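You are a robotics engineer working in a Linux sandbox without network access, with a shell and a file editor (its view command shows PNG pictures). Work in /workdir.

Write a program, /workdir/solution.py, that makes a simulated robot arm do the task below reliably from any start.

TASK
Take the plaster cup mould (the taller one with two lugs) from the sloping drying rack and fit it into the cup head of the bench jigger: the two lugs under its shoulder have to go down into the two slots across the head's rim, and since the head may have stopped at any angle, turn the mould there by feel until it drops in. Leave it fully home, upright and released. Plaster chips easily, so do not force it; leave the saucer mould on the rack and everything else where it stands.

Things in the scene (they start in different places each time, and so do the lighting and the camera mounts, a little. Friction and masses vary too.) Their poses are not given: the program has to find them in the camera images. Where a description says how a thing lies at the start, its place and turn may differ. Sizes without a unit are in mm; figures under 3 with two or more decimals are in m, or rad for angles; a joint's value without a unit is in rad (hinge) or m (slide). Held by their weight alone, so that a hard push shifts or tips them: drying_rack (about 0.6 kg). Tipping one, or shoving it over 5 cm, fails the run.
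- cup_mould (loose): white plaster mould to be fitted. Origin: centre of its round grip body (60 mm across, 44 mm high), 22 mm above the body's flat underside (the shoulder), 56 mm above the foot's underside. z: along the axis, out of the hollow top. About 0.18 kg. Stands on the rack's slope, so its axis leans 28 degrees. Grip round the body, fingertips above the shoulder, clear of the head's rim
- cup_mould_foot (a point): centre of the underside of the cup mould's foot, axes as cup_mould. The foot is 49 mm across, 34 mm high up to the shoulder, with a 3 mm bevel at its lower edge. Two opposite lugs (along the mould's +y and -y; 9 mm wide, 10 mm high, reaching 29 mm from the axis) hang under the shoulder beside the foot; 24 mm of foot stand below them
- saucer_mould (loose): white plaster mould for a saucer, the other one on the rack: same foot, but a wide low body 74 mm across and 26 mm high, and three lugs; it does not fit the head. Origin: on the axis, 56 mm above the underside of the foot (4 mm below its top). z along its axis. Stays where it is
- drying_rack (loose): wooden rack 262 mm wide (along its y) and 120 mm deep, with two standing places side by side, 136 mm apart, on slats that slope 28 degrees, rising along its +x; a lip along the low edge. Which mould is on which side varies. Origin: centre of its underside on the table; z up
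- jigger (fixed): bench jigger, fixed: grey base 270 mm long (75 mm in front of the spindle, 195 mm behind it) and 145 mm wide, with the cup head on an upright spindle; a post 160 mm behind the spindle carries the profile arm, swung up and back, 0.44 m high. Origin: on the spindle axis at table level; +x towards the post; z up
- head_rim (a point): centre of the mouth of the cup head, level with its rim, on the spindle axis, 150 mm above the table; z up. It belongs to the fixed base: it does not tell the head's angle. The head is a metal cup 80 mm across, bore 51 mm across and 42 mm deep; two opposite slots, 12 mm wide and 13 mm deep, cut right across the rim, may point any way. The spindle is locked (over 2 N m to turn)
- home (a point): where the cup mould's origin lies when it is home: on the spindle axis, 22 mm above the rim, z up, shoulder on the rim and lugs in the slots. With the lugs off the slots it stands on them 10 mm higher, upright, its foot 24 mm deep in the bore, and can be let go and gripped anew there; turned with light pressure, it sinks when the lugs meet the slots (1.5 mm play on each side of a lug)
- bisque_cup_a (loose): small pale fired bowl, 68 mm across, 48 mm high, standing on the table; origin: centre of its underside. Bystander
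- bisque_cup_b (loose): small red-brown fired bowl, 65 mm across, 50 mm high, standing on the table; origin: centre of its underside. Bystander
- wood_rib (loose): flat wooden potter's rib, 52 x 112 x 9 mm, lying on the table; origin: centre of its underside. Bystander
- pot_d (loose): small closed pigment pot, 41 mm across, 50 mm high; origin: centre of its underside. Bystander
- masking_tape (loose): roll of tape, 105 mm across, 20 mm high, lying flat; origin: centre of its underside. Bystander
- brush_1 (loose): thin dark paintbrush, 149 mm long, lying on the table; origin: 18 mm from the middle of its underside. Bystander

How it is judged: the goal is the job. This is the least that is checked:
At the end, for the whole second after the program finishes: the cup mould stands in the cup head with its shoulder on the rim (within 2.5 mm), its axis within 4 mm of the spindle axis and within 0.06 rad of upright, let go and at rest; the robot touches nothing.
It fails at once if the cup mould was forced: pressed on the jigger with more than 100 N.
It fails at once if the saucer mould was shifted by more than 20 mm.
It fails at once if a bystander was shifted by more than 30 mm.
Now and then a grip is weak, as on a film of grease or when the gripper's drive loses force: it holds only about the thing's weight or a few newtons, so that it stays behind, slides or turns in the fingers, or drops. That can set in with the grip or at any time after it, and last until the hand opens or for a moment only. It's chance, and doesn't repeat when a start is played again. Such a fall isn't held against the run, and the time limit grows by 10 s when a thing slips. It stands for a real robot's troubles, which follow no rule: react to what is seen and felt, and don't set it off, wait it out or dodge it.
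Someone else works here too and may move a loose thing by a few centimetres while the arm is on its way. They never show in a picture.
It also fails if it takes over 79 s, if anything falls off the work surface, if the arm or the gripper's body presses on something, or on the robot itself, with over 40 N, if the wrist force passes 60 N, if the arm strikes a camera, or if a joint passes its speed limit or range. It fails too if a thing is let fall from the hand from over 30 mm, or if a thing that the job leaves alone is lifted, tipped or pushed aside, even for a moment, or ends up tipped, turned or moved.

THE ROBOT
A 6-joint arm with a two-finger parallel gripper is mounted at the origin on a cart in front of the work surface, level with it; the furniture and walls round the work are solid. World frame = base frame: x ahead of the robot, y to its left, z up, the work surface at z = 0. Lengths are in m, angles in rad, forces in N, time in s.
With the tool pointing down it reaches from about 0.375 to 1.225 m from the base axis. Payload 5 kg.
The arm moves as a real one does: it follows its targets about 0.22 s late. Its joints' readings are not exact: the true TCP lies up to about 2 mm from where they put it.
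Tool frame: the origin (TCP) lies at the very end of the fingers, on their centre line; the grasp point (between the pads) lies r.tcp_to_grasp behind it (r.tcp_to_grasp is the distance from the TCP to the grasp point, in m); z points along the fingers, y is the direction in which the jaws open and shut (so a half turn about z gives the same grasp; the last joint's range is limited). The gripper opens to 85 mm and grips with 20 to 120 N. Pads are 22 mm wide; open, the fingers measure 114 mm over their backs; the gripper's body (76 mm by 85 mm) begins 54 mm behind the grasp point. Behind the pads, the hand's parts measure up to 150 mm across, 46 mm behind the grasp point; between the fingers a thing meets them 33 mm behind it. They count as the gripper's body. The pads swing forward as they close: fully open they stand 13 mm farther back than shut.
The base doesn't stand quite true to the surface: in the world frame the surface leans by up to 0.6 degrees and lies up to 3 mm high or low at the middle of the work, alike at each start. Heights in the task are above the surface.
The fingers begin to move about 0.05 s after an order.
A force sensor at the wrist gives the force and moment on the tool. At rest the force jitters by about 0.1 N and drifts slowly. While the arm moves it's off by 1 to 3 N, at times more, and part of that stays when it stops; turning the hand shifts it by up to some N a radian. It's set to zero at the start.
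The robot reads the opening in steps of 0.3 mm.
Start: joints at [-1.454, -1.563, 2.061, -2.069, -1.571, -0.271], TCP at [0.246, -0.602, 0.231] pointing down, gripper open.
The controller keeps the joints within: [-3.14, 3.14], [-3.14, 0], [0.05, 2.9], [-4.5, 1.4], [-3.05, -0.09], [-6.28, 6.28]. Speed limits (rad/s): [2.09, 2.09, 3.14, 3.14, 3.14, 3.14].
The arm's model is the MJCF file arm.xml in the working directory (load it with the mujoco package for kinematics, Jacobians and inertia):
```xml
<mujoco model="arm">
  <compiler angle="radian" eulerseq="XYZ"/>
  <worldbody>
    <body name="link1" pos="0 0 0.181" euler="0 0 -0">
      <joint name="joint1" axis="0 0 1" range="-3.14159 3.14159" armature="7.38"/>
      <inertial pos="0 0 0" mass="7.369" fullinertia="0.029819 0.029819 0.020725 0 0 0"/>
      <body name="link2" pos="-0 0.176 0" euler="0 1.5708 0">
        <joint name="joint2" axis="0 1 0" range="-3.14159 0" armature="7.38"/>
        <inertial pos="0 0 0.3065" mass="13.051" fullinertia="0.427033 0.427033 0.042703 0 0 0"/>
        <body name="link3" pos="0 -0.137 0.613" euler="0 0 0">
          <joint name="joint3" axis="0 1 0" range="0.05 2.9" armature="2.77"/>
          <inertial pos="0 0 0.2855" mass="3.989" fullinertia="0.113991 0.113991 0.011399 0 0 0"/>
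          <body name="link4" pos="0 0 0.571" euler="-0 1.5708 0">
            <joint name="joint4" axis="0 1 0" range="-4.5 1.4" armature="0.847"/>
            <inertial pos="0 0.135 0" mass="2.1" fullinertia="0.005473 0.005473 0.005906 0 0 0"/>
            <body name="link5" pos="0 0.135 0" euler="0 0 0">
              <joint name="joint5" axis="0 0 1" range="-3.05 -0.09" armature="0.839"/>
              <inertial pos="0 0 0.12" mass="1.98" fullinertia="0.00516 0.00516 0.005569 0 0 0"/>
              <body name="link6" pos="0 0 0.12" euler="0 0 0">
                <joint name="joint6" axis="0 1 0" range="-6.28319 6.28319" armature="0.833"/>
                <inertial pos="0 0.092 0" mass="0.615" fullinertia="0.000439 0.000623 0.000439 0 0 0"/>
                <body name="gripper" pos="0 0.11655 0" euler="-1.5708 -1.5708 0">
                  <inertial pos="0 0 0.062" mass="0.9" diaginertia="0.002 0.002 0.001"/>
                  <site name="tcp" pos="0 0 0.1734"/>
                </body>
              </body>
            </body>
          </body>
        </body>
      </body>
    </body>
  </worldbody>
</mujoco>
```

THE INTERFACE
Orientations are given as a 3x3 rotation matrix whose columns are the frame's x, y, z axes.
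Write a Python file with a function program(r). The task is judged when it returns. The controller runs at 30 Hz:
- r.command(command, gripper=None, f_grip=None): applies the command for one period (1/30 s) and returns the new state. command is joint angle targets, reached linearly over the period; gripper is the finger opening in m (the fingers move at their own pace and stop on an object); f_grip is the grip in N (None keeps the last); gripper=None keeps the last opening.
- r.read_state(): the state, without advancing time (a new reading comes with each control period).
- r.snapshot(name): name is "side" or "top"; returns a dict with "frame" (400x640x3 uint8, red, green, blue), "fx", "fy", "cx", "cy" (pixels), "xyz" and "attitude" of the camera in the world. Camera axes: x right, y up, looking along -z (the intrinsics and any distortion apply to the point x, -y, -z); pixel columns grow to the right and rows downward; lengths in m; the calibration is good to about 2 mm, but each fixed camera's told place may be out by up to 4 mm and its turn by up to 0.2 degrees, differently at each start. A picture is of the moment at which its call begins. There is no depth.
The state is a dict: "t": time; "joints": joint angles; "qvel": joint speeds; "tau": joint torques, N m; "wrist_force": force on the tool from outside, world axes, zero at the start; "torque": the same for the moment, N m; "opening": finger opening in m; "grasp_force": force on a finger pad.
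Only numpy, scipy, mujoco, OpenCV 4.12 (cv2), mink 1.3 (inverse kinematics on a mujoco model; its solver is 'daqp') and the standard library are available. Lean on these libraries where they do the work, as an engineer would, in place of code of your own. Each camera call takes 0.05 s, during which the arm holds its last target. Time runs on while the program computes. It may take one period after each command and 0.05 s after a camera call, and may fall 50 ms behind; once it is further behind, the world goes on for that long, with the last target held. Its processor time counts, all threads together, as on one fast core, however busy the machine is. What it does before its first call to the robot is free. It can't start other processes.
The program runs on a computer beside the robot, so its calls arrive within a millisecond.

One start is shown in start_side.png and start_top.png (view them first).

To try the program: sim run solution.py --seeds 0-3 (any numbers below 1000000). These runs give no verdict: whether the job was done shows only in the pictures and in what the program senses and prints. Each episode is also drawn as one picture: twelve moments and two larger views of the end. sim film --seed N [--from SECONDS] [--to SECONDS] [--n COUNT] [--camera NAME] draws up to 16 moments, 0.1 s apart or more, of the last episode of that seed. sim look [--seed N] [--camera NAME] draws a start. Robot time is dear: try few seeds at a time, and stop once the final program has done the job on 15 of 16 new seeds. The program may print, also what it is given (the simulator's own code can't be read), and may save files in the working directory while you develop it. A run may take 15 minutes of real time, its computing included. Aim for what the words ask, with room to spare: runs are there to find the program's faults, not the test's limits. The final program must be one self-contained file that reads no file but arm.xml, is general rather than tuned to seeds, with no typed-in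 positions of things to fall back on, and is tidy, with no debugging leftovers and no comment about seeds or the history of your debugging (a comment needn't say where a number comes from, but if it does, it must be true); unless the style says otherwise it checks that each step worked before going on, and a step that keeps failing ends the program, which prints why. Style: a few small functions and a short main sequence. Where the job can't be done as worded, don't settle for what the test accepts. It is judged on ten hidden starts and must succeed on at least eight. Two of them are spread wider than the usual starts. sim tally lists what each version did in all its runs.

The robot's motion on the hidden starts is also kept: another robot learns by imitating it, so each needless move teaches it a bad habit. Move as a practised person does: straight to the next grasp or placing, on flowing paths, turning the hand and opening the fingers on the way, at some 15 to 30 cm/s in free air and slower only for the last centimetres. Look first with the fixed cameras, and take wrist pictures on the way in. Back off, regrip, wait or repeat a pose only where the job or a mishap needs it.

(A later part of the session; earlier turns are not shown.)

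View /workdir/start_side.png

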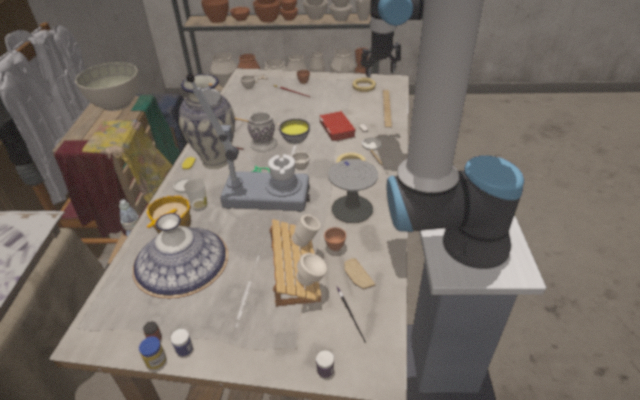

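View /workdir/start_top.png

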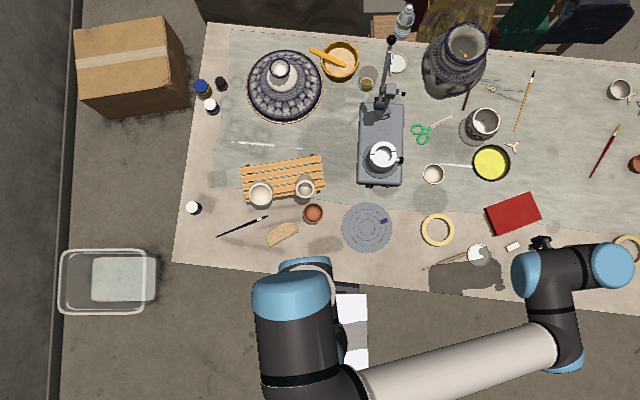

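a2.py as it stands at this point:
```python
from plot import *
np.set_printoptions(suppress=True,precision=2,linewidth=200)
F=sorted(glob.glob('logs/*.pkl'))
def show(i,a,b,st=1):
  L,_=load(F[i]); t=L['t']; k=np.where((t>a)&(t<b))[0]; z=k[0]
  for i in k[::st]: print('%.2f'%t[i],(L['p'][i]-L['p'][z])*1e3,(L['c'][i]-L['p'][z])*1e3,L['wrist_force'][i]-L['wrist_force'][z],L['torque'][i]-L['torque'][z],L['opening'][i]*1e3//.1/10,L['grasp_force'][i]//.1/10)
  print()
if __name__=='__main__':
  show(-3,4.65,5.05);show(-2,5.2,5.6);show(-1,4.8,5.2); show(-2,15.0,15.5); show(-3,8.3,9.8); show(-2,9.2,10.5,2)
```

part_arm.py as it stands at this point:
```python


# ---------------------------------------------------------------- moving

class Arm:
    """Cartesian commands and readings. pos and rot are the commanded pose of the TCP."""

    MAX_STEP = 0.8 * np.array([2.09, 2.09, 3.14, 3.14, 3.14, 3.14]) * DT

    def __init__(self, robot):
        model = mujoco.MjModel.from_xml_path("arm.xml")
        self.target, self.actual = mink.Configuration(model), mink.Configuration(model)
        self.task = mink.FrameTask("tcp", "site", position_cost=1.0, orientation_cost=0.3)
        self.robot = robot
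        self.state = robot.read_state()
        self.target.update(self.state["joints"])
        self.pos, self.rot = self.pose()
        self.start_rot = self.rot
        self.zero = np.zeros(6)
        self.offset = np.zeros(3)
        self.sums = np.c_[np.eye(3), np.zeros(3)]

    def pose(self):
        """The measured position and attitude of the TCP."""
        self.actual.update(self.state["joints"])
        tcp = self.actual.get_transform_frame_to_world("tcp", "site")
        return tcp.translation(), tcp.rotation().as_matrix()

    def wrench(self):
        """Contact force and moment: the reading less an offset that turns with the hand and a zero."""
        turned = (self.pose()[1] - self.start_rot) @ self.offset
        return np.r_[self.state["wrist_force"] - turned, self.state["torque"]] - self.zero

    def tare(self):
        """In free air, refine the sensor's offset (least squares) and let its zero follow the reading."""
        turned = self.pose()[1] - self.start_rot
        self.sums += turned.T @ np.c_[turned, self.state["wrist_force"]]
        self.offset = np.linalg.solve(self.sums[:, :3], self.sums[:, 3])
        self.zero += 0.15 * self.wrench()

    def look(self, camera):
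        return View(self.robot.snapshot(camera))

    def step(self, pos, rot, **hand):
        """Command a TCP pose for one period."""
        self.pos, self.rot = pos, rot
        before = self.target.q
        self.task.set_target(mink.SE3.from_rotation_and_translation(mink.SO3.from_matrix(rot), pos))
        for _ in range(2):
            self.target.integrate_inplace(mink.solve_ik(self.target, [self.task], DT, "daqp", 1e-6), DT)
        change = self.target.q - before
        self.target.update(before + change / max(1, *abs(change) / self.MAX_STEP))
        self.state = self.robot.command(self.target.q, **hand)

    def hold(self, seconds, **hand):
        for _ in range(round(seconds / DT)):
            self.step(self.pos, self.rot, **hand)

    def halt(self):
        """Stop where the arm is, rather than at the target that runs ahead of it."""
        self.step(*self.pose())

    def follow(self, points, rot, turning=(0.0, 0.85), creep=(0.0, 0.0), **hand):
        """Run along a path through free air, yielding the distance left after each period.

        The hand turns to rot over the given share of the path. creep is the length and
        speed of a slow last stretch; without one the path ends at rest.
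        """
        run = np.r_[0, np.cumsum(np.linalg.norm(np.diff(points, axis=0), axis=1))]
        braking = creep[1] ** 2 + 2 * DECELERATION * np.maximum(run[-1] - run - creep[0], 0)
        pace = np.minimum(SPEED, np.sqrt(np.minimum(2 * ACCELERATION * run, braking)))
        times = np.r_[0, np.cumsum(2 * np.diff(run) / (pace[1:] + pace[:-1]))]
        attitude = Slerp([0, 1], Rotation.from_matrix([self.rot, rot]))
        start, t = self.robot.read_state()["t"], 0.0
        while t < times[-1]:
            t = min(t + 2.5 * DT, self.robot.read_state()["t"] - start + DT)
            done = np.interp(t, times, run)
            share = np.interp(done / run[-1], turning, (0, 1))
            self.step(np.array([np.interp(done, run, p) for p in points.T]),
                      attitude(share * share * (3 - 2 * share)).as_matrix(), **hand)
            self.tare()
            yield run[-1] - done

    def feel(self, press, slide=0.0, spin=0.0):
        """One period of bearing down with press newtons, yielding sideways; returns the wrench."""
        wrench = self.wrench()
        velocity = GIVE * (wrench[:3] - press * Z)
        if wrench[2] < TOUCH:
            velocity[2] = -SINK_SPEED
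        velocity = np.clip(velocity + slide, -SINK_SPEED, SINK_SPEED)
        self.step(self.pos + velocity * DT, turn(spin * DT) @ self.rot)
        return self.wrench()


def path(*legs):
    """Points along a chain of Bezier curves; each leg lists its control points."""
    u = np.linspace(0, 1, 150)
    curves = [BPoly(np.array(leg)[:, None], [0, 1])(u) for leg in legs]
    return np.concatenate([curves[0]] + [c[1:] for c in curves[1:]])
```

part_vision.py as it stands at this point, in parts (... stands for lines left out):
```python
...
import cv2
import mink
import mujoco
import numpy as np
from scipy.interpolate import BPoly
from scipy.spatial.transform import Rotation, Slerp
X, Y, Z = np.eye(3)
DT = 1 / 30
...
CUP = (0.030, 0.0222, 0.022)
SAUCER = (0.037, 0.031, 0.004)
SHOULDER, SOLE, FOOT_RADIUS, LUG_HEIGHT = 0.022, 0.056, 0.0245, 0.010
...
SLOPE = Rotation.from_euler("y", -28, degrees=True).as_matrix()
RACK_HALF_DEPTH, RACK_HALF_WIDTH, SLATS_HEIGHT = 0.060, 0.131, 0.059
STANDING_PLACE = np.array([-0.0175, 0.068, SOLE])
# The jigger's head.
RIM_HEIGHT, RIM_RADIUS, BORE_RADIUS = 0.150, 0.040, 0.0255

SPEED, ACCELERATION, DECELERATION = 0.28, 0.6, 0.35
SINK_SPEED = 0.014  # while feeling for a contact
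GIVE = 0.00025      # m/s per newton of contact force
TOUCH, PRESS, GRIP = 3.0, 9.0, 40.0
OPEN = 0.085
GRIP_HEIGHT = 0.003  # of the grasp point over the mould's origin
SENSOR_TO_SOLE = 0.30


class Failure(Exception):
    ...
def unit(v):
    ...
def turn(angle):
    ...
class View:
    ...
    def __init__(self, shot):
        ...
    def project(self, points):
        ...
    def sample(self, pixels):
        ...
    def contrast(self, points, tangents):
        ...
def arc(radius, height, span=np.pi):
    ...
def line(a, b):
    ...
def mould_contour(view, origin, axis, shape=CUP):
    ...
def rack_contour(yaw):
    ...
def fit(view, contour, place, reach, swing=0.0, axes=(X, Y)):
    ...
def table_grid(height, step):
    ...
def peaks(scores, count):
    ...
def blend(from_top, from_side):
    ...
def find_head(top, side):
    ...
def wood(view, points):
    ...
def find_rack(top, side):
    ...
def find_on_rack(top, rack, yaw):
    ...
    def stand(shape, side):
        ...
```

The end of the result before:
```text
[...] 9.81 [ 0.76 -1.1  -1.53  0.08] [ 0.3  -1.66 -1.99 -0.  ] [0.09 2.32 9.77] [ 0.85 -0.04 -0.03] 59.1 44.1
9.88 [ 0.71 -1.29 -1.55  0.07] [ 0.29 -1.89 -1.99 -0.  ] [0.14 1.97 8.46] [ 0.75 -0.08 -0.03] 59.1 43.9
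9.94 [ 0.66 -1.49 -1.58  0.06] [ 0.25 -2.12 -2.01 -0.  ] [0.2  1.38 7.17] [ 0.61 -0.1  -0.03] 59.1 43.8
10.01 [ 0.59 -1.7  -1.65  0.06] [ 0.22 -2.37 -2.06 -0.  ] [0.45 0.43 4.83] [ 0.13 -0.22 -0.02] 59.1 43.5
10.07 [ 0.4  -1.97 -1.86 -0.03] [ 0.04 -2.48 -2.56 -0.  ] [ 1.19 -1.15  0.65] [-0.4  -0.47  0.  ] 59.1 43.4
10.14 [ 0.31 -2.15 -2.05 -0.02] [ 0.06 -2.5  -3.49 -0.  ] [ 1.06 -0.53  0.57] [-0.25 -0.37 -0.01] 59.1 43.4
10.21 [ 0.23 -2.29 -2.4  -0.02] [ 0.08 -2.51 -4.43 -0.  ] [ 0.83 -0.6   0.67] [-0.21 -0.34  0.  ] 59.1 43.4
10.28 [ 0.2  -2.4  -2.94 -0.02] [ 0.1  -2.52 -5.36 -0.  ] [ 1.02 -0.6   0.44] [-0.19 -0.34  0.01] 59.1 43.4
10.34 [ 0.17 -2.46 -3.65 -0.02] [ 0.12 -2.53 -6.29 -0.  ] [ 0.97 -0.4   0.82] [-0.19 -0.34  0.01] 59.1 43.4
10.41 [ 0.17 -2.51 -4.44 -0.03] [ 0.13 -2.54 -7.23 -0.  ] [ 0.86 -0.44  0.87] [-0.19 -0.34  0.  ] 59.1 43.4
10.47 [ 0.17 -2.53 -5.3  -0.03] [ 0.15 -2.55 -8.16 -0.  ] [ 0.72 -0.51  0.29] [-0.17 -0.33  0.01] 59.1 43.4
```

```bash
cd /workdir; python - <<'E'
s=open('part_arm.py').read()
i=s.index('    def feel('); j=s.index('def path(')
s=s[:i]+'''    def feel(self, slide=0.0, spin=0.0):
        """One period of bearing down lightly while yielding sideways; returns the wrench."""
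        force = self.wrench()[:3]
        velocity = np.clip(GIVE * (force - PRESS * Z) + slide, -SINK_SPEED, SINK_SPEED)
        if force[2] < TOUCH:
            velocity[2] = -SINK_SPEED
        pos = self.pos + velocity * DT
        if force[2] >= TOUCH:  # the target must not run on into a stiff contact
            pos[2] = max(pos[2], self.pose()[0][2] - MAX_LEAD)
        self.step(pos, turn(spin * DT) @ self.rot)
        return self.wrench()


'''+s[j:]
s=s.replace('''        self.pos, self.rot = pos, rot
        before''','''        self.velocity, self.pos, self.rot = (pos - self.pos) / DT, pos, rot
        before''')
s=s.replace('''        self.start_rot = self.rot
''','''        self.velocity = np.zeros(3)
        self.start_pos, self.start_rot = self.pos, self.rot
''')
s=s.replace('''        self.step(*self.pose())
''','''        self.step(*self.pose())
        self.hold(0.2)
''')
s=s.replace('''        pace = np.minimum(SPEED, np.sqrt(np.minimum(2 * ACCELERATION * run, braking)))''','''        starting = max(self.velocity @ unit(points[1] - points[0]), 0) ** 2 + 2 * ACCELERATION * run
        pace = np.minimum(SPEED, np.sqrt(np.minimum(starting, braking)))''')
open('part_arm.py','w').write(s)
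s=open('part_vision.py').read()
s=s.replace("TOUCH, PRESS,","MAX_LEAD = 0.0005\nTOUCH, PRESS,")
open('part_vision.py','w').write(s)
E
cat > exp3.py <<'E'

OFF=np.zeros(3)
def program(r):
    arm=Arm(r); top,side=arm.look('top'),arm.look('side')
    H=find_head(top,side); head=blend(*H); rack,yaw=find_rack(top,side); cup0,_=find_on_rack(top,rack,yaw)
    fr=turn(yaw)@SLOPE; ax=fr[:,2]
    cs=fit(side,mould_contour(side,cup0,ax),cup0,.02)[0]; cup=blend(cup0,cs)
    note(head,cup,yaw,H[1]-H[0],cs-cup0)
    rot=max((fr*[1,-1,-1],fr*[-1,1,-1]),key=lambda R:np.trace(R.T@arm.rot))
    g=cup+ax*(GRIP_HEIGHT-r.tcp_to_grasp)
    pts=path([arm.pos,arm.pos+.3*(g-arm.pos)*[1,1,0]+[.1,0,.1],g+ax*.22,g+ax*.06],[g+ax*.06,g])
    marks=[.6,.4,.25,.15,.08]
    for left in arm.follow(pts,rot):
        if marks and left<marks[0]:
            marks.pop(0); v=arm.look('side'); d=fit(v,mould_contour(v,cs,ax),cs,.04)[0]-cs
            if np.linalg.norm(d)>.003:
                note('MOVED',left,d); arm.halt(); arm.hold(.5); arm.look('top'); arm.look('side'); return
    arm.hold(.15)
    arm.hold(.35,gripper=0.,f_grip=GRIP)
    note(arm.state['opening'],arm.state['grasp_force'],arm.offset)
    up=turn(yaw)@fr.T@rot
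    over=head+Z*(SOLE+GRIP_HEIGHT-r.tcp_to_grasp)+OFF
    pts=path([g,g+ax*.025],[g+ax*.025,g+ax*.08,g+ax*.06+Z*.18,over+Z*.11,over+Z*.02],[over+Z*.02,over+Z*.003])
    marks=[.2,.12,.06,.02]
    for left in arm.follow(pts,up,turning=(.1,.8),creep=(.006,SINK_SPEED)):
        if marks and left<marks[0]: marks.pop(0); arm.look('side')
        if arm.state['opening']<.05:
            note('LOST',left); arm.halt(); arm.hold(1.5); arm.look('top'); arm.look('side'); return
    w=arm.wrench(); touched=False
    for i in range(300):
        h=arm.pose()[0][2]-over[2]; slide=0.
        if w[2]>TOUCH:
            if not touched: note('touch',arm.pose()[0]-over,w)
            touched=True
            if h<-.015: break
            c=np.array([-w[4]-SENSOR_TO_SOLE*w[0],w[3]-SENSOR_TO_SOLE*w[1],0])/w[2]
            slide=-.005*unit(c)
        elif w[2]<1: touched=False
        w=.5*w+.5*arm.feel(slide)
    note('in',i,arm.pose()[0]-over,w)
    pressed=False; spin=0.
    for i in range(300):
        spin=min(.55,spin+.06)
        w=arm.feel(spin=spin)
        if abs(w[5])>.5 or (pressed and w[2]<TOUCH): break
        pressed|=w[2]>6
    note('caught',i,arm.pose()[0]-over,w); arm.rot=turn(.02)@arm.pose()[1]; n=0
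    for i in range(100):
        w=arm.feel(spin=.2*w[5]); n=n+1 if w[2]>6 else 0
        if n>3: break
    note('down',i,arm.pose()[0]-over,w)
    for i in range(40):
        w=arm.feel(spin=.2)
        if abs(w[5])>.4: break
    note('twist',i,arm.pose()[0]-over,w); arm.rot=arm.pose()[1]
    arm.hold(.3,gripper=.085)
    for _ in arm.follow(path([arm.pos,arm.pos+Z*.08]),arm.rot): pass
    arm.hold(.3); arm.look('side')
E
cat part_vision.py part_arm.py exp3.py logger.py > dev.py; sim run dev.py --seeds 2,4-8 && python plot.py -1 4 30
```

View /workdir/pics/plot.png

```text
seed 2: ran (16.24 s, 0.17 s of it while the program computed)
  peaks (forces smoothed over 0.04 s; joint_speed as a share of its limit): {'wrist_N': 26.77, 'joint_speed': 0.41}
  printed:
    0.28 [ 0.5613 -0.0918  0.15  ] [0.5282 0.2719 0.1004] 0.15006451023931955 [0.0019 0.01   0.    ] [0.     0.0069 0.    ]
    5.06 0.059199999999999996 42.04182028770447 [ 1.2785 -1.5515 -0.1561]
    8.72 touch [ 0.0001  0.     -0.0052] [-0.8747  1.1402  7.4074  0.497   0.5022 -0.0038]
    11.39 touch [ 0.0019 -0.0034 -0.0249] [-1.577   1.5106  5.3379  0.3429  0.4135 -0.0311]
    11.39 in 104 [ 0.0019 -0.0034 -0.0249] [-1.577   1.5106  5.3379  0.3429  0.4135 -0.0311]
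    11.86 caught 13 [ 0.0015 -0.0031 -0.0248] [-0.1581 -0.0303  2.6784 -0.0797  0.1757 -0.0312]
    12.09 down 6 [ 0.0016 -0.0031 -0.0249] [-1.3301  2.2243  8.0132  0.4254  0.4932 -0.0126]
    13.43 twist 39 [ 0.001  -0.0023 -0.025 ] [-2.2451  2.5163  8.918   0.669   0.6109 -0.0721]
    /workdir/logs/1799221833999056719.pkl
seed 4: ran (17.1 s, 0.2 s of it while the program computed)
  peaks (forces smoothed over 0.04 s; joint_speed as a share of its limit): {'wrist_N': 20.24, 'joint_speed': 0.44}
  printed:
    0.30 [ 0.5778 -0.1713  0.15  ] [0.4756 0.1901 0.1007] 0.4923487755982988 [0.0069 0.0016 0.    ] [0.0041 0.0003 0.    ]
    4.72 0.059199999999999996 41.74521267414093 [1.2807 3.4928 0.6525]
    8.15 touch [-0.      0.0001 -0.0016] [-0.7968  1.0073  5.8111  0.4287  0.3625  0.0015]
    10.38 touch [ 0.0023 -0.0014 -0.0215] [-1.357   0.7912  5.36    0.0899  0.3026 -0.0122]
    10.38 in 83 [ 0.0023 -0.0014 -0.0215] [-1.357   0.7912  5.36    0.0899  0.3026 -0.0122]
    12.65 caught 67 [ 0.0025 -0.002  -0.0216] [ 3.2742 -1.7229  2.7848 -0.8508 -0.6966 -0.0705]
    13.65 down 29 [ 0.0033 -0.0027 -0.0315] [-3.467   2.7472 21.4164  0.4712  1.5242 -0.0464]
    14.28 twist 18 [ 0.0029 -0.0027 -0.0313] [ 1.0982 -7.712   3.6732 -2.3904 -0.1895 -0.5798]
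    /workdir/logs/1799221829597463512.pkl
seed 5: ran (19.47 s, 0.2 s of it while the program computed)
  peaks (forces smoothed over 0.04 s; joint_speed as a share of its limit): {'wrist_N': 13.95, 'joint_speed': 0.57}
  printed:
    0.30 [ 0.5796 -0.2012  0.15  ] [0.4199 0.1921 0.1011] 0.3266592653589793 [ 0.0025 -0.0025  0.    ] [-0.0006 -0.0013  0.    ]
    4.72 0.059199999999999996 42.14846312999725 [-4.4239 -1.1774 -1.3861]
    9.72 touch [-0.0001  0.0002 -0.0213] [-0.4702  1.1693  4.9421  0.1642  0.1926 -0.0223]
    9.72 in 58 [-0.0001  0.0002 -0.0213] [-0.4702  1.1693  4.9421  0.1642  0.1926 -0.0223]
    15.05 caught 159 [ 0.0008  0.0006 -0.0216] [ 2.1504  0.5096  0.9982 -0.0479 -1.2483 -0.1229]
    16.02 down 28 [ 0.0015  0.0002 -0.0314] [-2.3005  1.7906 16.1809  0.2481  0.1606 -0.1114]
    16.65 twist 18 [ 0.0015  0.0005 -0.0312] [ 8.0784  1.7427  3.571   0.3726 -2.8833 -0.7305]
    /workdir/logs/1799221832213918449.pkl
seed 6: ran (14.25 s, 0.18 s of it while the program computed)
  peaks (forces smoothed over 0.04 s; joint_speed as a share of its limit): {'wrist_N': 31.67, 'joint_speed': 0.34}
  printed:
    0.28 [ 0.5846 -0.1065  0.15  ] [0.5741 0.1385 0.1004] 0.7752580409572782 [-0.0019  0.0022  0.    ] [-0.0012  0.      0.    ]
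    4.63 0.059199999999999996 41.83538854122162 [-3.5674 -2.5806 -0.0307]
    7.77 touch [-0.     -0.     -0.0034] [-2.3897  0.8762  6.2409  0.3015  0.7847  0.0001]
    9.40 touch [-0.0004 -0.0001 -0.023 ] [-3.0979  1.285   7.1077  0.4759  0.9914  0.0095]
    9.40 in 69 [-0.0004 -0.0001 -0.023 ] [-3.0979  1.285   7.1077  0.4759  0.9914  0.0095]
    9.73 caught 9 [-0.0005 -0.0002 -0.0229] [-0.5488 -0.7902  2.8324 -0.2908 -0.0322 -0.0134]
    10.10 down 10 [-0.0008 -0.0001 -0.023 ] [-0.3742  1.1089  6.7531  0.1203 -0.0165  0.0201]
    11.43 twist 39 [-0.0008 -0.0001 -0.023 ] [ 0.1495  0.0228  7.2806 -0.0047 -0.0614 -0.0218]
    /workdir/logs/1799221825782443996.pkl
seed 7: ran (15.47 s, 0.17 s of it while the program computed)
  peaks (forces smoothed over 0.04 s; joint_speed as a share of its limit): {'wrist_N': 21.29, 'joint_speed': 0.64}
  printed:
    0.27 [ 0.5655 -0.1846  0.15  ] [0.4052 0.2708 0.1007] 0.35478426535897933 [-0.0003 -0.0025  0.    ] [-0.0019 -0.0003  0.    ]
    4.92 0.059199999999999996 41.09798312187195 [-0.7292 -3.0781 -0.9612]
    10.18 touch [-0.      0.0001 -0.0221] [-1.2528  1.3077  5.3594  0.2255  0.2952 -0.0235]
    10.18 in 60 [-0.      0.0001 -0.0221] [-1.2528  1.3077  5.3594  0.2255  0.2952 -0.0235]
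    11.08 caught 26 [-0.0001  0.0002 -0.0224] [ 0.7789  0.3954  0.1461  0.028  -0.089   0.0069]
    12.05 down 28 [ 0.0003 -0.0001 -0.0322] [-8.7397  5.5023 23.3104  1.3984  2.4389  0.0062]
    12.65 twist 17 [-0.0004 -0.0002 -0.032 ] [-6.789  -4.0184  9.2248 -1.4299  1.8719 -0.4874]
    /workdir/logs/1799221849703166355.pkl
seed 8: ran (15.83 s, 0.17 s of it while the program computed)
  peaks (forces smoothed over 0.04 s; joint_speed as a share of its limit): {'wrist_N': 11.73, 'joint_speed': 0.38}
  printed:
    0.27 [ 0.5471 -0.1687  0.15  ] [0.5426 0.1534 0.1004] 0.5235987755982988 [-0.0003 -0.0119  0.    ] [-0.0006 -0.0088  0.    ]
    4.62 0.059199999999999996 41.549182534217834 [3.9504 4.6323 0.3867]
    7.85 touch [-0.0001  0.0001 -0.0012] [-0.3324  1.0304  3.4916  0.173   0.0319  0.0074]
    10.08 touch [-0.0013  0.0026 -0.0213] [-0.6455  0.783   3.385   0.1453  0.0415 -0.0004]
    10.08 in 82 [-0.0013  0.0026 -0.0213] [-0.6455  0.783   3.385   0.1453  0.0415 -0.0004]
    11.45 caught 40 [-0.0006  0.0025 -0.0218] [ 6.2181 -0.1591  2.9256 -0.176  -1.9473 -0.104 ]
    11.68 down 6 [-0.0004  0.0024 -0.0219] [ 1.221  -0.6571  8.7164 -0.0363 -0.1767 -0.0178]
    13.02 twist 39 [ 0.0002  0.0026 -0.0218] [ 3.3802  0.1552  6.122   0.1503 -0.7317 -0.1352]
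    /workdir/logs/1799221860915840108.pkl
seed 2 drawn, picture: /workdir/pics/film_34_2.png
seed 4 drawn, picture: /workdir/pics/film_34_4.png
seed 5 drawn, picture: /workdir/pics/film_34_5.png
seed 6 drawn, picture: /workdir/pics/film_34_6.png
seed 7 drawn, picture: /workdir/pics/film_34_7.png
seed 8 drawn, picture: /workdir/pics/film_34_8.png
6 run
```

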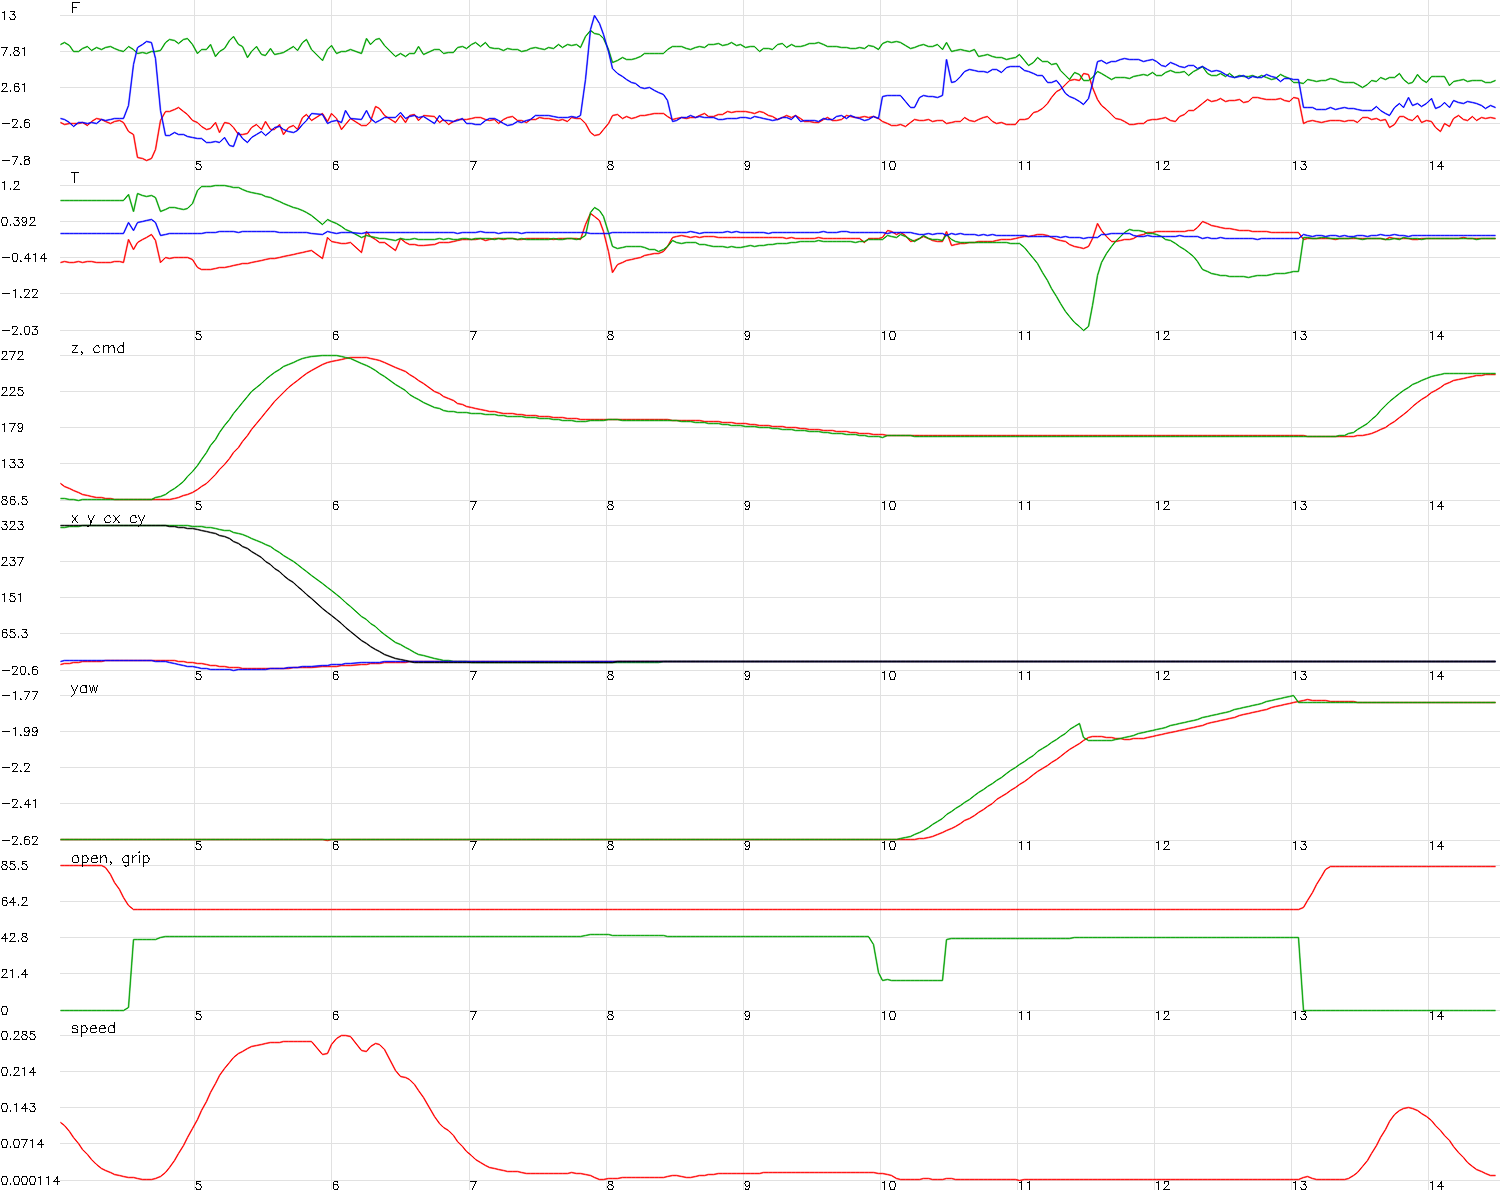

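```bash
cd /workdir; cat > a3.py <<'E'
from a2 import *
import part_vision as V
show([i for i,f in enumerate(F) if '825782443996' in f][0],7.68,8.2)
show([i for i,f in enumerate(F) if '825782443996' in f][0],9.3,9.9)
show([i for i,f in enumerate(F) if '829597463512' in f][0],12.4,13.0)
m=mujoco.MjModel.from_xml_path('arm.xml'); d=mujoco.MjData(m)
rows=[]
for f in F[-6:]:
    log,shots=pickle.load(open(f,'rb')); row=[]
    top,side=V.View(shots[0][2]),V.View(shots[1][2]); H=V.find_head(top,side); corr=H[1]-V.blend(*H)
    for t,n,s in shots[7:11]:
        st=min((x[2] for x in log),key=lambda x:abs(x['t']-t)); d.qpos[:]=st['joints']; mujoco.mj_kinematics(m,d)
        R=d.site_xmat[0].reshape(3,3); o=d.site_xpos[0]-R[:,2]*(.0187-.003)+corr; v=V.View(s)
        res=[]
        for a in np.radians(np.arange(-30,31,3)):
            ax=V.Rotation.from_rotvec(a*R[:,1]).apply(-R[:,2])
            p,_,sc=V.fit(v,V.mould_contour(v,o,ax),o,(.01,.02),axes=np.array([R[:,0],R[:,2]])); res.append((sc,np.degrees(a),*((p-o)@R*1e3)))
        print(np.array(max(res)),np.array(res[10]))
        u=v.project(o).astype(int); im=cv2.resize(s['frame'][u[1]-30:u[1]+30,u[0]-30:u[0]+30,::-1],None,fx=5,fy=5,interpolation=cv2.INTER_CUBIC)
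        row.append(im)
    rows.append(np.vstack(row)); print()
cv2.imwrite('pics/z.png',np.hstack(rows))
E
python a3.py
```

View /workdir/pics/z.png

```text
7.70 [0. 0. 0. 0.] [ 0.11 -0.06 -2.82 -0.  ] [0. 0. 0.] [0. 0. 0.] 59.1 43.2
7.73 [ 0.01 -0.01 -0.46 -0.01] [ 0.11 -0.05 -3.29 -0.  ] [-1.01 -0.2   2.96] [0.02 0.24 0.01] 59.1 43.3
7.77 [ 0.09 -0.06 -0.78 -0.  ] [ 0.11 -0.05 -0.96 -0.  ] [-5.13  1.23 10.05] [0.53 1.48 0.02] 59.1 44.0
7.80 [ 0.05 -0.04 -1.19  0.  ] [ 0.21 -0.12 -0.94 -0.  ] [-2.05 -0.66 -0.35] [-0.08  0.57 -0.01] 59.1 43.4
7.83 [-0.09  0.   -1.53 -0.01] [ 0.34 -0.21 -1.41 -0.  ] [-1.64 -0.19 -0.51] [-0.05  0.51  0.01] 59.1 43.4
7.87 [-0.11  0.01 -1.63 -0.03] [ 0.33 -0.21 -1.88 -0.  ] [-1.71 -0.13  0.12] [-0.01  0.5   0.01] 59.1 43.4
7.90 [-0.09 -0.   -1.67 -0.01] [ 0.32 -0.21 -2.34 -0.  ] [-2.17 -0.04  0.18] [0.04 0.62 0.01] 59.1 43.4
7.93 [-0.07 -0.02 -1.74 -0.01] [ 0.31 -0.21 -2.81 -0.  ] [-2.42 -0.12  0.36] [ 0.05  0.74 -0.  ] 59.1 43.4
7.97 [-0.05 -0.04 -1.86  0.  ] [ 0.29 -0.2  -3.28 -0.  ] [-2.69 -0.04  0.47] [0.04 0.83 0.01] 59.1 43.4
8.00 [-0.04 -0.06 -2.04 -0.  ] [ 0.27 -0.2  -3.74 -0.  ] [-2.85 -0.17  0.36] [0.04 0.88 0.  ] 59.1 43.4
8.03 [-0.03 -0.07 -2.28 -0.01] [ 0.25 -0.2  -4.21 -0.  ] [-3.17 -0.18  0.2 ] [ 0.05  0.93 -0.  ] 59.1 43.4
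8.07 [-0.03 -0.08 -2.58 -0.02] [ 0.23 -0.2  -4.68 -0.  ] [-3.45 -0.32  0.12] [0.05 0.95 0.  ] 59.1 43.4
8.10 [-0.04 -0.09 -2.9  -0.01] [ 0.2  -0.2  -5.14 -0.  ] [-3.6  -0.3   0.52] [0.05 0.97 0.02] 59.1 43.4
8.13 [-0.05 -0.08 -3.28 -0.02] [ 0.18 -0.2  -5.61 -0.  ] [-3.57 -0.26  0.55] [0.06 0.96 0.01] 59.1 43.4
8.17 [-0.05 -0.09 -3.65 -0.01] [ 0.15 -0.2  -6.08 -0.  ] [-3.33 -0.16  0.5 ] [0.05 0.95 0.01] 59.1 43.4

9.33 [0. 0. 0. 0.] [ 0.12 -0.07 -2.8   0.02] [0. 0. 0.] [0. 0. 0.] 59.1 43.4
9.37 [-0.    0.   -0.47  0.  ] [ 0.12 -0.07 -3.27  0.02] [0.1  0.02 0.04] [-0.   -0.01 -0.  ] 59.1 43.4
9.40 [ 0.06 -0.02 -0.83  0.03] [ 0.12 -0.08 -3.73  0.02] [-6.57  3.78 14.45] [0.96 1.75 0.04] 59.1 44.7
9.43 [ 0.18 -0.05 -0.99  0.12] [ 0.07 -0.05 -1.33  2.02] [-12.59   5.94  24.33] [1.42 3.42 0.09] 59.1 45.7
9.47 [ 0.27 -0.11 -1.07  0.22] [-0.03 -0.01 -1.21  6.02] [-17.82   8.19  31.38] [2.15 5.   0.07] 59.1 46.2
9.50 [ 0.28 -0.11 -1.05  0.58] [-0.18  0.06 -1.02 12.02] [-16.88   7.37  29.12] [2.   4.8  0.03] 59.1 46.2
9.53 [ 0.26 -0.1  -1.01  1.42] [-0.32  0.11 -0.85 20.02] [-14.2    6.09  24.86] [ 1.57  3.99 -0.04] 59.1 45.9
9.57 [ 0.22 -0.1  -0.96  3.03] [-0.44  0.16 -0.72 30.02] [-10.5    4.24  19.22] [ 0.97  3.04 -0.08] 59.1 45.4
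9.60 [ 0.17 -0.12 -0.9   5.65] [-0.52  0.19 -0.64 42.02] [-7.88  1.94 14.88] [ 0.32  2.24 -0.08] 59.1 45.1
9.63 [ 0.1  -0.15 -0.84  9.51] [-0.59  0.2  -0.59 56.02] [-5.45  0.36 10.76] [-0.13  1.46 -0.06] 59.1 44.6
9.67 [ 0.02 -0.16 -0.78 14.78] [-0.63  0.2  -0.58 72.02] [-2.61 -1.3   7.17] [-0.58  0.7  -0.06] 59.1 44.3
9.70 [-0.04 -0.15 -0.72 21.6 ] [-0.65  0.18 -0.59 90.02] [-0.7  -0.67  4.41] [-0.41  0.06 -0.03] 59.1 44.0
9.73 [-0.11 -0.09 -0.69 30.09] [ -0.65   0.17  -0.63 108.35] [-0.73 -0.05  2.98] [-0.29 -0.15 -0.  ] 59.1 43.8
9.77 [-0.21 -0.03 -0.68 40.27] [-0.66  0.16 -1.1  50.01] [-0.18 -0.3   2.81] [-0.23 -0.14 -0.01] 59.1 43.7
9.80 [-0.3   0.01 -0.67 49.87] [-0.66  0.15 -1.57 49.85] [-0.    0.02  3.24] [-0.21 -0.11  0.  ] 59.1 43.7
9.83 [-0.35  0.02 -0.7  54.55] [-0.66  0.15 -1.17 49.79] [-0.46  0.05  3.61] [-0.27 -0.11  0.  ] 59.1 43.7
9.87 [-0.37  0.   -0.72 55.98] [-0.66  0.14 -1.2  49.75] [-1.    0.39  4.74] [-0.26  0.03 -0.01] 59.1 43.6

12.42 [0. 0. 0. 0.] [ -0.31   0.25  -0.5  116.1 ] [0. 0. 0.] [0. 0. 0.] 59.1 43.9
12.45 [ 0.   -0.01 -0.01 18.34] [ -0.3    0.24  -0.5  134.43] [ 0.32 -0.11 -0.27] [-0.03 -0.02  0.01] 59.1 43.9
12.48 [ 0.01 -0.02 -0.03 36.66] [ -0.28   0.22  -0.51 152.77] [ 0.2 -0.1 -0.6] [-0.04 -0.05  0.02] 59.1 43.8
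12.52 [ 0.03 -0.03 -0.02 55.01] [ -0.27   0.21  -0.53 171.1 ] [ 0.84 -0.4  -0.58] [-0.06 -0.09  0.  ] 59.1 43.8
12.55 [ 0.03 -0.04 -0.05 73.33] [ -0.25   0.2   -0.52 189.43] [ 1.28 -0.51 -1.3 ] [-0.08 -0.18  0.  ] 59.1 43.8
12.58 [ 0.04 -0.05 -0.07 91.67] [ -0.23   0.18  -0.55 207.77] [ 1.15 -0.23 -1.74] [-0.1  -0.24  0.  ] 59.1 43.8
12.62 [  0.04  -0.05  -0.09 110.  ] [ -0.21   0.17  -0.57 226.1 ] [ 1.26 -0.27 -1.62] [-0.15 -0.3   0.01] 59.1 43.8
12.65 [  0.04  -0.06  -0.14 128.33] [ -0.19   0.15  -0.59 244.43] [ 2.   -0.53 -2.4 ] [-0.2  -0.36  0.01] 59.1 43.7
12.68 [  0.03  -0.06  -0.18 146.66] [ -0.17   0.14  -1.   160.74] [ 2.45 -1.25 -4.62] [-0.36 -0.46  0.04] 59.1 43.5
12.72 [  0.    -0.06  -0.27 162.14] [ -0.13   0.12  -1.53 147.62] [ 1.64 -1.58 -4.51] [-0.43 -0.59  0.03] 59.1 43.5
12.75 [  0.02  -0.08  -0.35 169.1 ] [ -0.11   0.1   -1.99 147.27] [ 1.08 -1.73 -3.87] [-0.37 -0.42  0.04] 59.1 43.5
12.78 [  0.03  -0.09  -0.48 169.92] [ -0.09   0.07  -2.46 147.  ] [ 1.   -1.87 -3.82] [-0.36 -0.21  0.06] 59.1 43.5
12.82 [  0.02  -0.1   -0.7  167.94] [ -0.07   0.05  -2.93 146.84] [ 0.98 -1.57 -3.98] [-0.35 -0.17  0.05] 59.1 43.5
12.85 [  0.02  -0.11  -0.97 165.09] [ -0.05   0.03  -3.39 146.67] [ 0.47 -1.63 -4.1 ] [-0.32 -0.13  0.07] 59.1 43.5
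12.88 [  0.02  -0.11  -1.28 162.05] [ -0.04   0.01  -3.86 146.6 ] [ 0.62 -1.19 -4.3 ] [-0.29 -0.11  0.07] 59.1 43.5
12.92 [  0.02  -0.12  -1.64 159.17] [ -0.02  -0.01  -4.33 146.5 ] [ 0.08 -1.42 -4.08] [-0.25 -0.08  0.06] 59.1 43.5
12.95 [  0.03  -0.13  -2.01 156.66] [ -0.01  -0.03  -4.79 146.37] [ 0.02 -1.33 -4.08] [-0.22 -0.05  0.05] 59.1 43.5
12.98 [  0.03  -0.13  -2.41 154.52] [  0.    -0.05  -5.26 146.18] [ 0.46 -1.08 -3.72] [-0.2  -0.05  0.05] 59.1 43.5

[ 5.2   9.    0.94  0.   -3.13] [ 5.07  0.   -1.56 -0.   -4.06]
[ 5.7   3.   -1.56 -0.   -2.19] [ 5.62  0.   -1.56 -0.   -0.62]
[ 5.48 -3.    0.31 -0.   -3.44] [ 5.44  0.   -0.94  0.   -1.56]
[ 5.36  0.   -0.94  0.   -1.25] [ 5.36  0.   -0.94  0.   -1.25]

[5.01 0.   0.94 0.   2.5 ] [5.01 0.   0.94 0.   2.5 ]
[ 4.67 -6.    6.25  0.   -0.  ] [ 4.47  0.    0.63  0.   -0.31]
[ 4.44 -3.    3.44 -0.   -0.  ] [4.42 0.   1.56 0.   0.94]
[ 4.58 -3.    3.44 -0.   -1.56] [ 4.55  0.    1.25 -0.   -1.56]

[ 5.65  3.   -3.75  0.   -2.5 ] [ 5.56  0.   -3.44 -0.   -3.44]
[ 5.86  3.   -0.94 -0.   -3.12] [ 5.85  0.   -0.31 -0.   -2.81]
[ 5.78  0.   -0.94  0.   -5.  ] [ 5.78  0.   -0.94  0.   -5.  ]
[ 5.78 -3.   -0.62  0.   -0.63] [ 5.67  0.   -1.56  0.   -1.88]

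[ 5.09 12.    7.81  0.   -8.44] [ 5.    0.   -2.81  0.   -1.87]
[ 5.25  0.   -1.56 -0.    0.94] [ 5.25  0.   -1.56 -0.    0.94]
[ 5.51  0.   -1.56 -0.   -1.56] [ 5.51  0.   -1.56 -0.   -1.56]
[ 5.44  0.   -0.94  0.   -0.94] [ 5.44  0.   -0.94  0.   -0.94]

[ 5.39  3.   -1.87  0.   -1.56] [ 5.27  0.   -1.87  0.   -1.88]
[ 4.81  0.   -0.31  0.   -4.38] [ 4.81  0.   -0.31  0.   -4.38]
[  4.73   9.    -2.81   0.   -22.19] [  4.69   0.     3.13   0.   -22.19]
[ 4.96 -3.    2.81 -0.   -1.56] [ 4.87  0.    2.5   0.   -3.13]

[  5.1  -27.    10.62  -0.    -7.19] [ 4.8   0.    0.31 -0.   -3.44]
[ 5.1   3.   -2.19 -0.   -1.56] [ 5.04  0.   -2.5  -0.   -0.94]
[ 5.    6.   -5.31  0.   -2.5 ] [ 4.84  0.   -3.13 -0.   -4.06]
[ 4.85  6.   -4.69  0.   -3.12] [ 4.72  0.   -1.56 -0.   -2.81]
```

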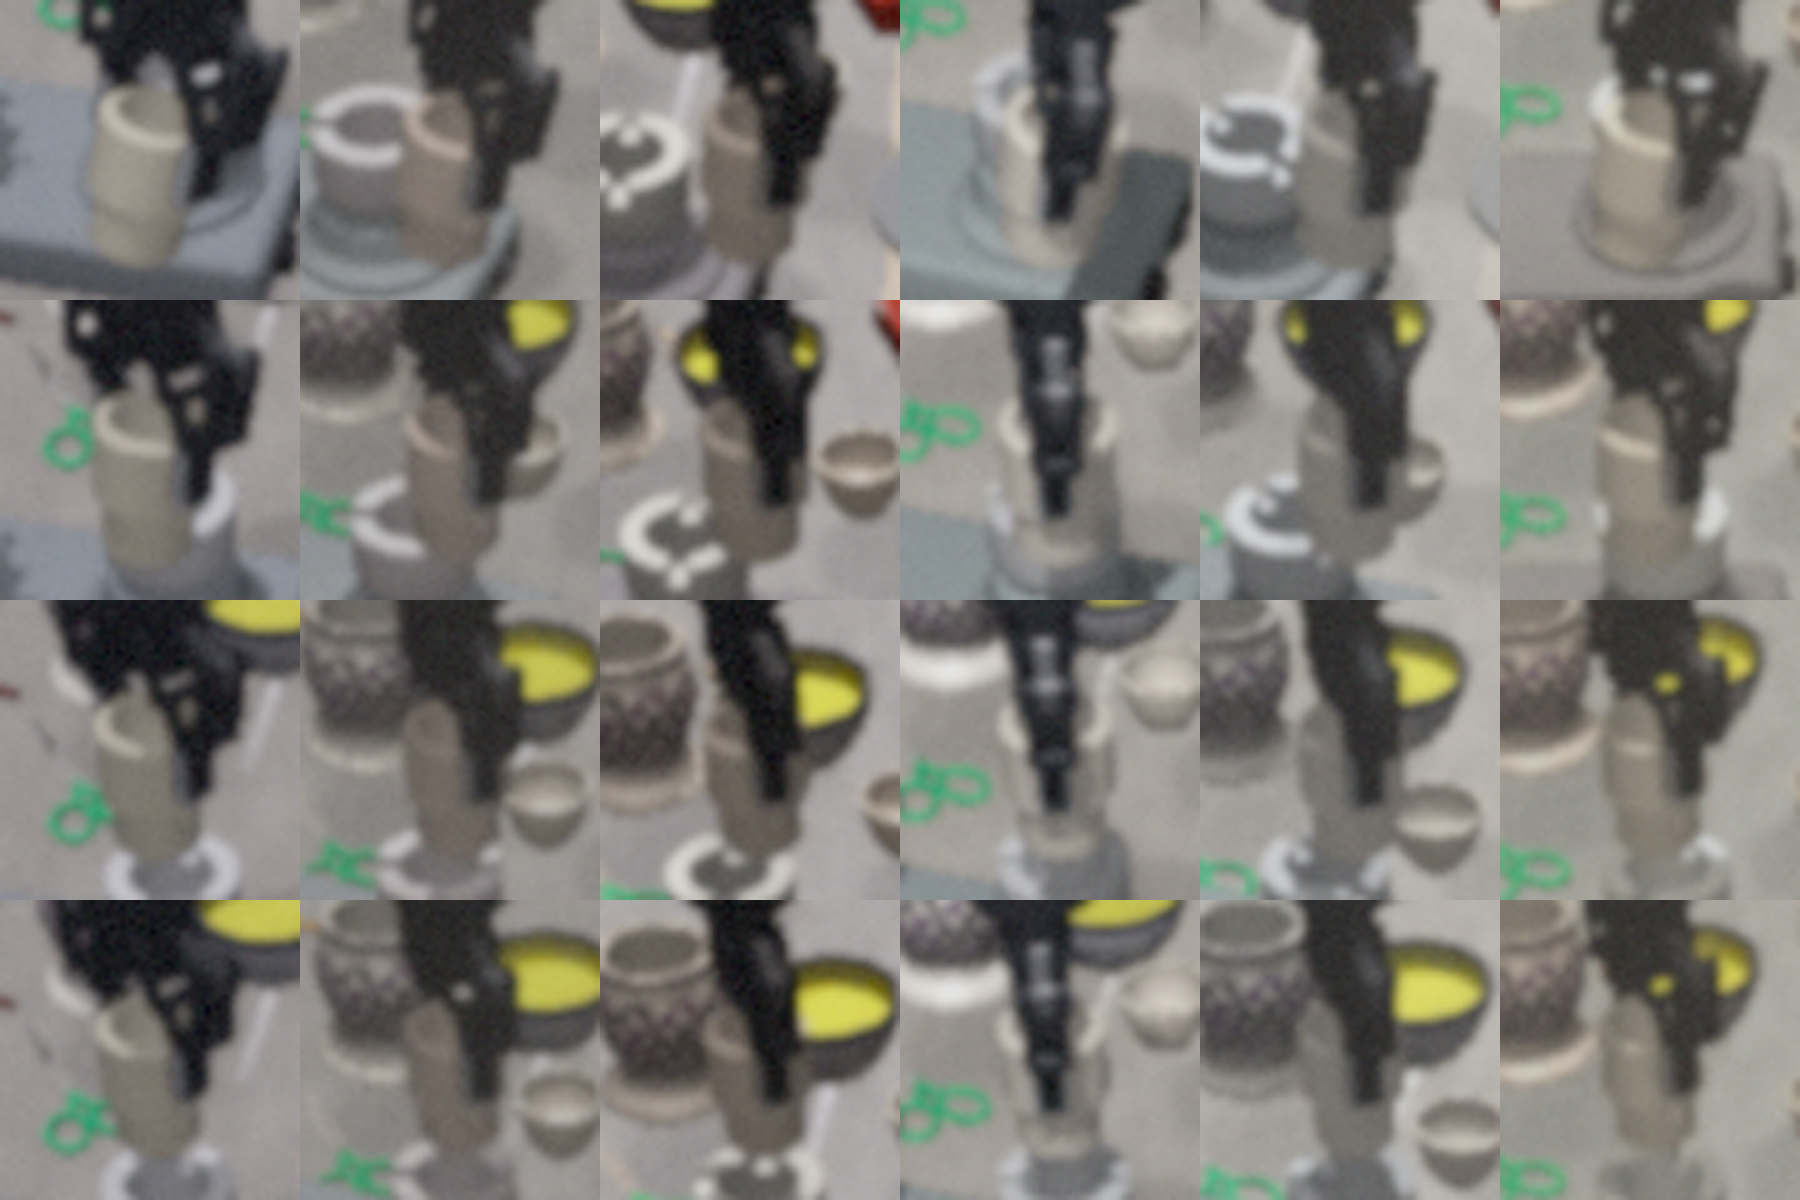

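```bash
cd /workdir; cat > a4.py <<'E'
from a2 import *
T=[]
for f in F:
    L,shots=load(f); t=L['t']; dF=L['wrist_force'][2:]-L['wrist_force'][:-2]; dT=L['torque'][2:]-L['torque'][:-2]
    k=(t[2:]>7.5)&(np.linalg.norm(dF[:,:2],axis=1)>2)&(abs(dF[:,2])<.6*np.linalg.norm(dF[:,:2],axis=1))
    for i in np.where(k)[0]: print(f[-10:],'%.2f z=%.0f'%(t[i],L['p'][i,2]*1e3),dF[i],'L=%.3f'%((dT[i,0]*dF[i,1]-dT[i,1]*dF[i,0])/(dF[i,:2]**2).sum()))
    S=[d['frame'] for _,n,d in shots if n=='side']; T.append(cv2.absdiff(S[0],S[-1])[80:400,100:440,::-1]*1)
cv2.imwrite('pics/z.png',np.clip(2.0*np.vstack([np.hstack(T[:5]),np.hstack(T[5:10])]),0,255).astype(np.uint8))
E
python a4.py
```

View /workdir/pics/z.png

```text
663900.pkl 10.77 z=186 [-1.42  4.21  0.94] L=0.315
663900.pkl 10.85 z=186 [-1.12  3.78  0.77] L=0.332
120963.pkl 13.97 z=157 [-0.14 -2.04 -0.89] L=0.235
120963.pkl 14.00 z=157 [-0.9  -4.05 -1.6 ] L=0.256
120963.pkl 14.07 z=157 [ 0.83  2.03 -0.42] L=0.220
459707.pkl 7.78 z=242 [-0.33 -2.8  -0.2 ] L=-0.000
459707.pkl 11.97 z=165 [-2.8  -0.62  0.06] L=0.269
459707.pkl 12.51 z=165 [-0.45  2.17  0.04] L=0.174
459707.pkl 12.71 z=165 [ 0.06  2.11 -0.41] L=0.125
459707.pkl 14.04 z=165 [ 2.37 -0.32 -0.96] L=0.150
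998882.pkl 13.77 z=168 [ 1.85  1.86 -0.23] L=0.129
998882.pkl 15.90 z=168 [ 1.57 -2.04 -1.03] L=0.156
998882.pkl 17.87 z=159 [-11.53  -1.76  -2.35] L=0.287
998882.pkl 17.90 z=159 [-10.43  -1.42  -2.6 ] L=0.294
463512.pkl 14.08 z=159 [ 1.41 -4.95 -2.95] L=0.264
463512.pkl 14.12 z=159 [ 0.61 -3.82 -1.56] L=0.261
463512.pkl 14.15 z=159 [ 0.18 -2.81 -0.91] L=0.273
463512.pkl 14.18 z=159 [ 0.55 -2.56 -0.68] L=0.281
463512.pkl 14.28 z=159 [-1.2   8.89 -2.09] L=0.267
918449.pkl 16.42 z=159 [ 2.43  0.49 -0.61] L=0.221
918449.pkl 16.45 z=159 [ 4.46  0.21 -2.27] L=0.295
918449.pkl 16.52 z=159 [ 3.46  1.37 -1.84] L=0.258
918449.pkl 16.55 z=159 [ 3.05  1.12 -0.64] L=0.278
918449.pkl 16.65 z=159 [-9.29 -1.71 -1.17] L=0.279
918449.pkl 16.68 z=159 [-8.35 -2.17 -2.5 ] L=0.267
056719.pkl 14.16 z=184 [-2.12  0.25 -1.12] L=-0.005
166355.pkl 12.48 z=158 [-1.45 -1.59  0.46] L=0.307
166355.pkl 12.52 z=158 [-3.38 -3.07  1.07] L=0.278
166355.pkl 12.55 z=158 [-3.02 -2.28  2.1 ] L=0.307
```

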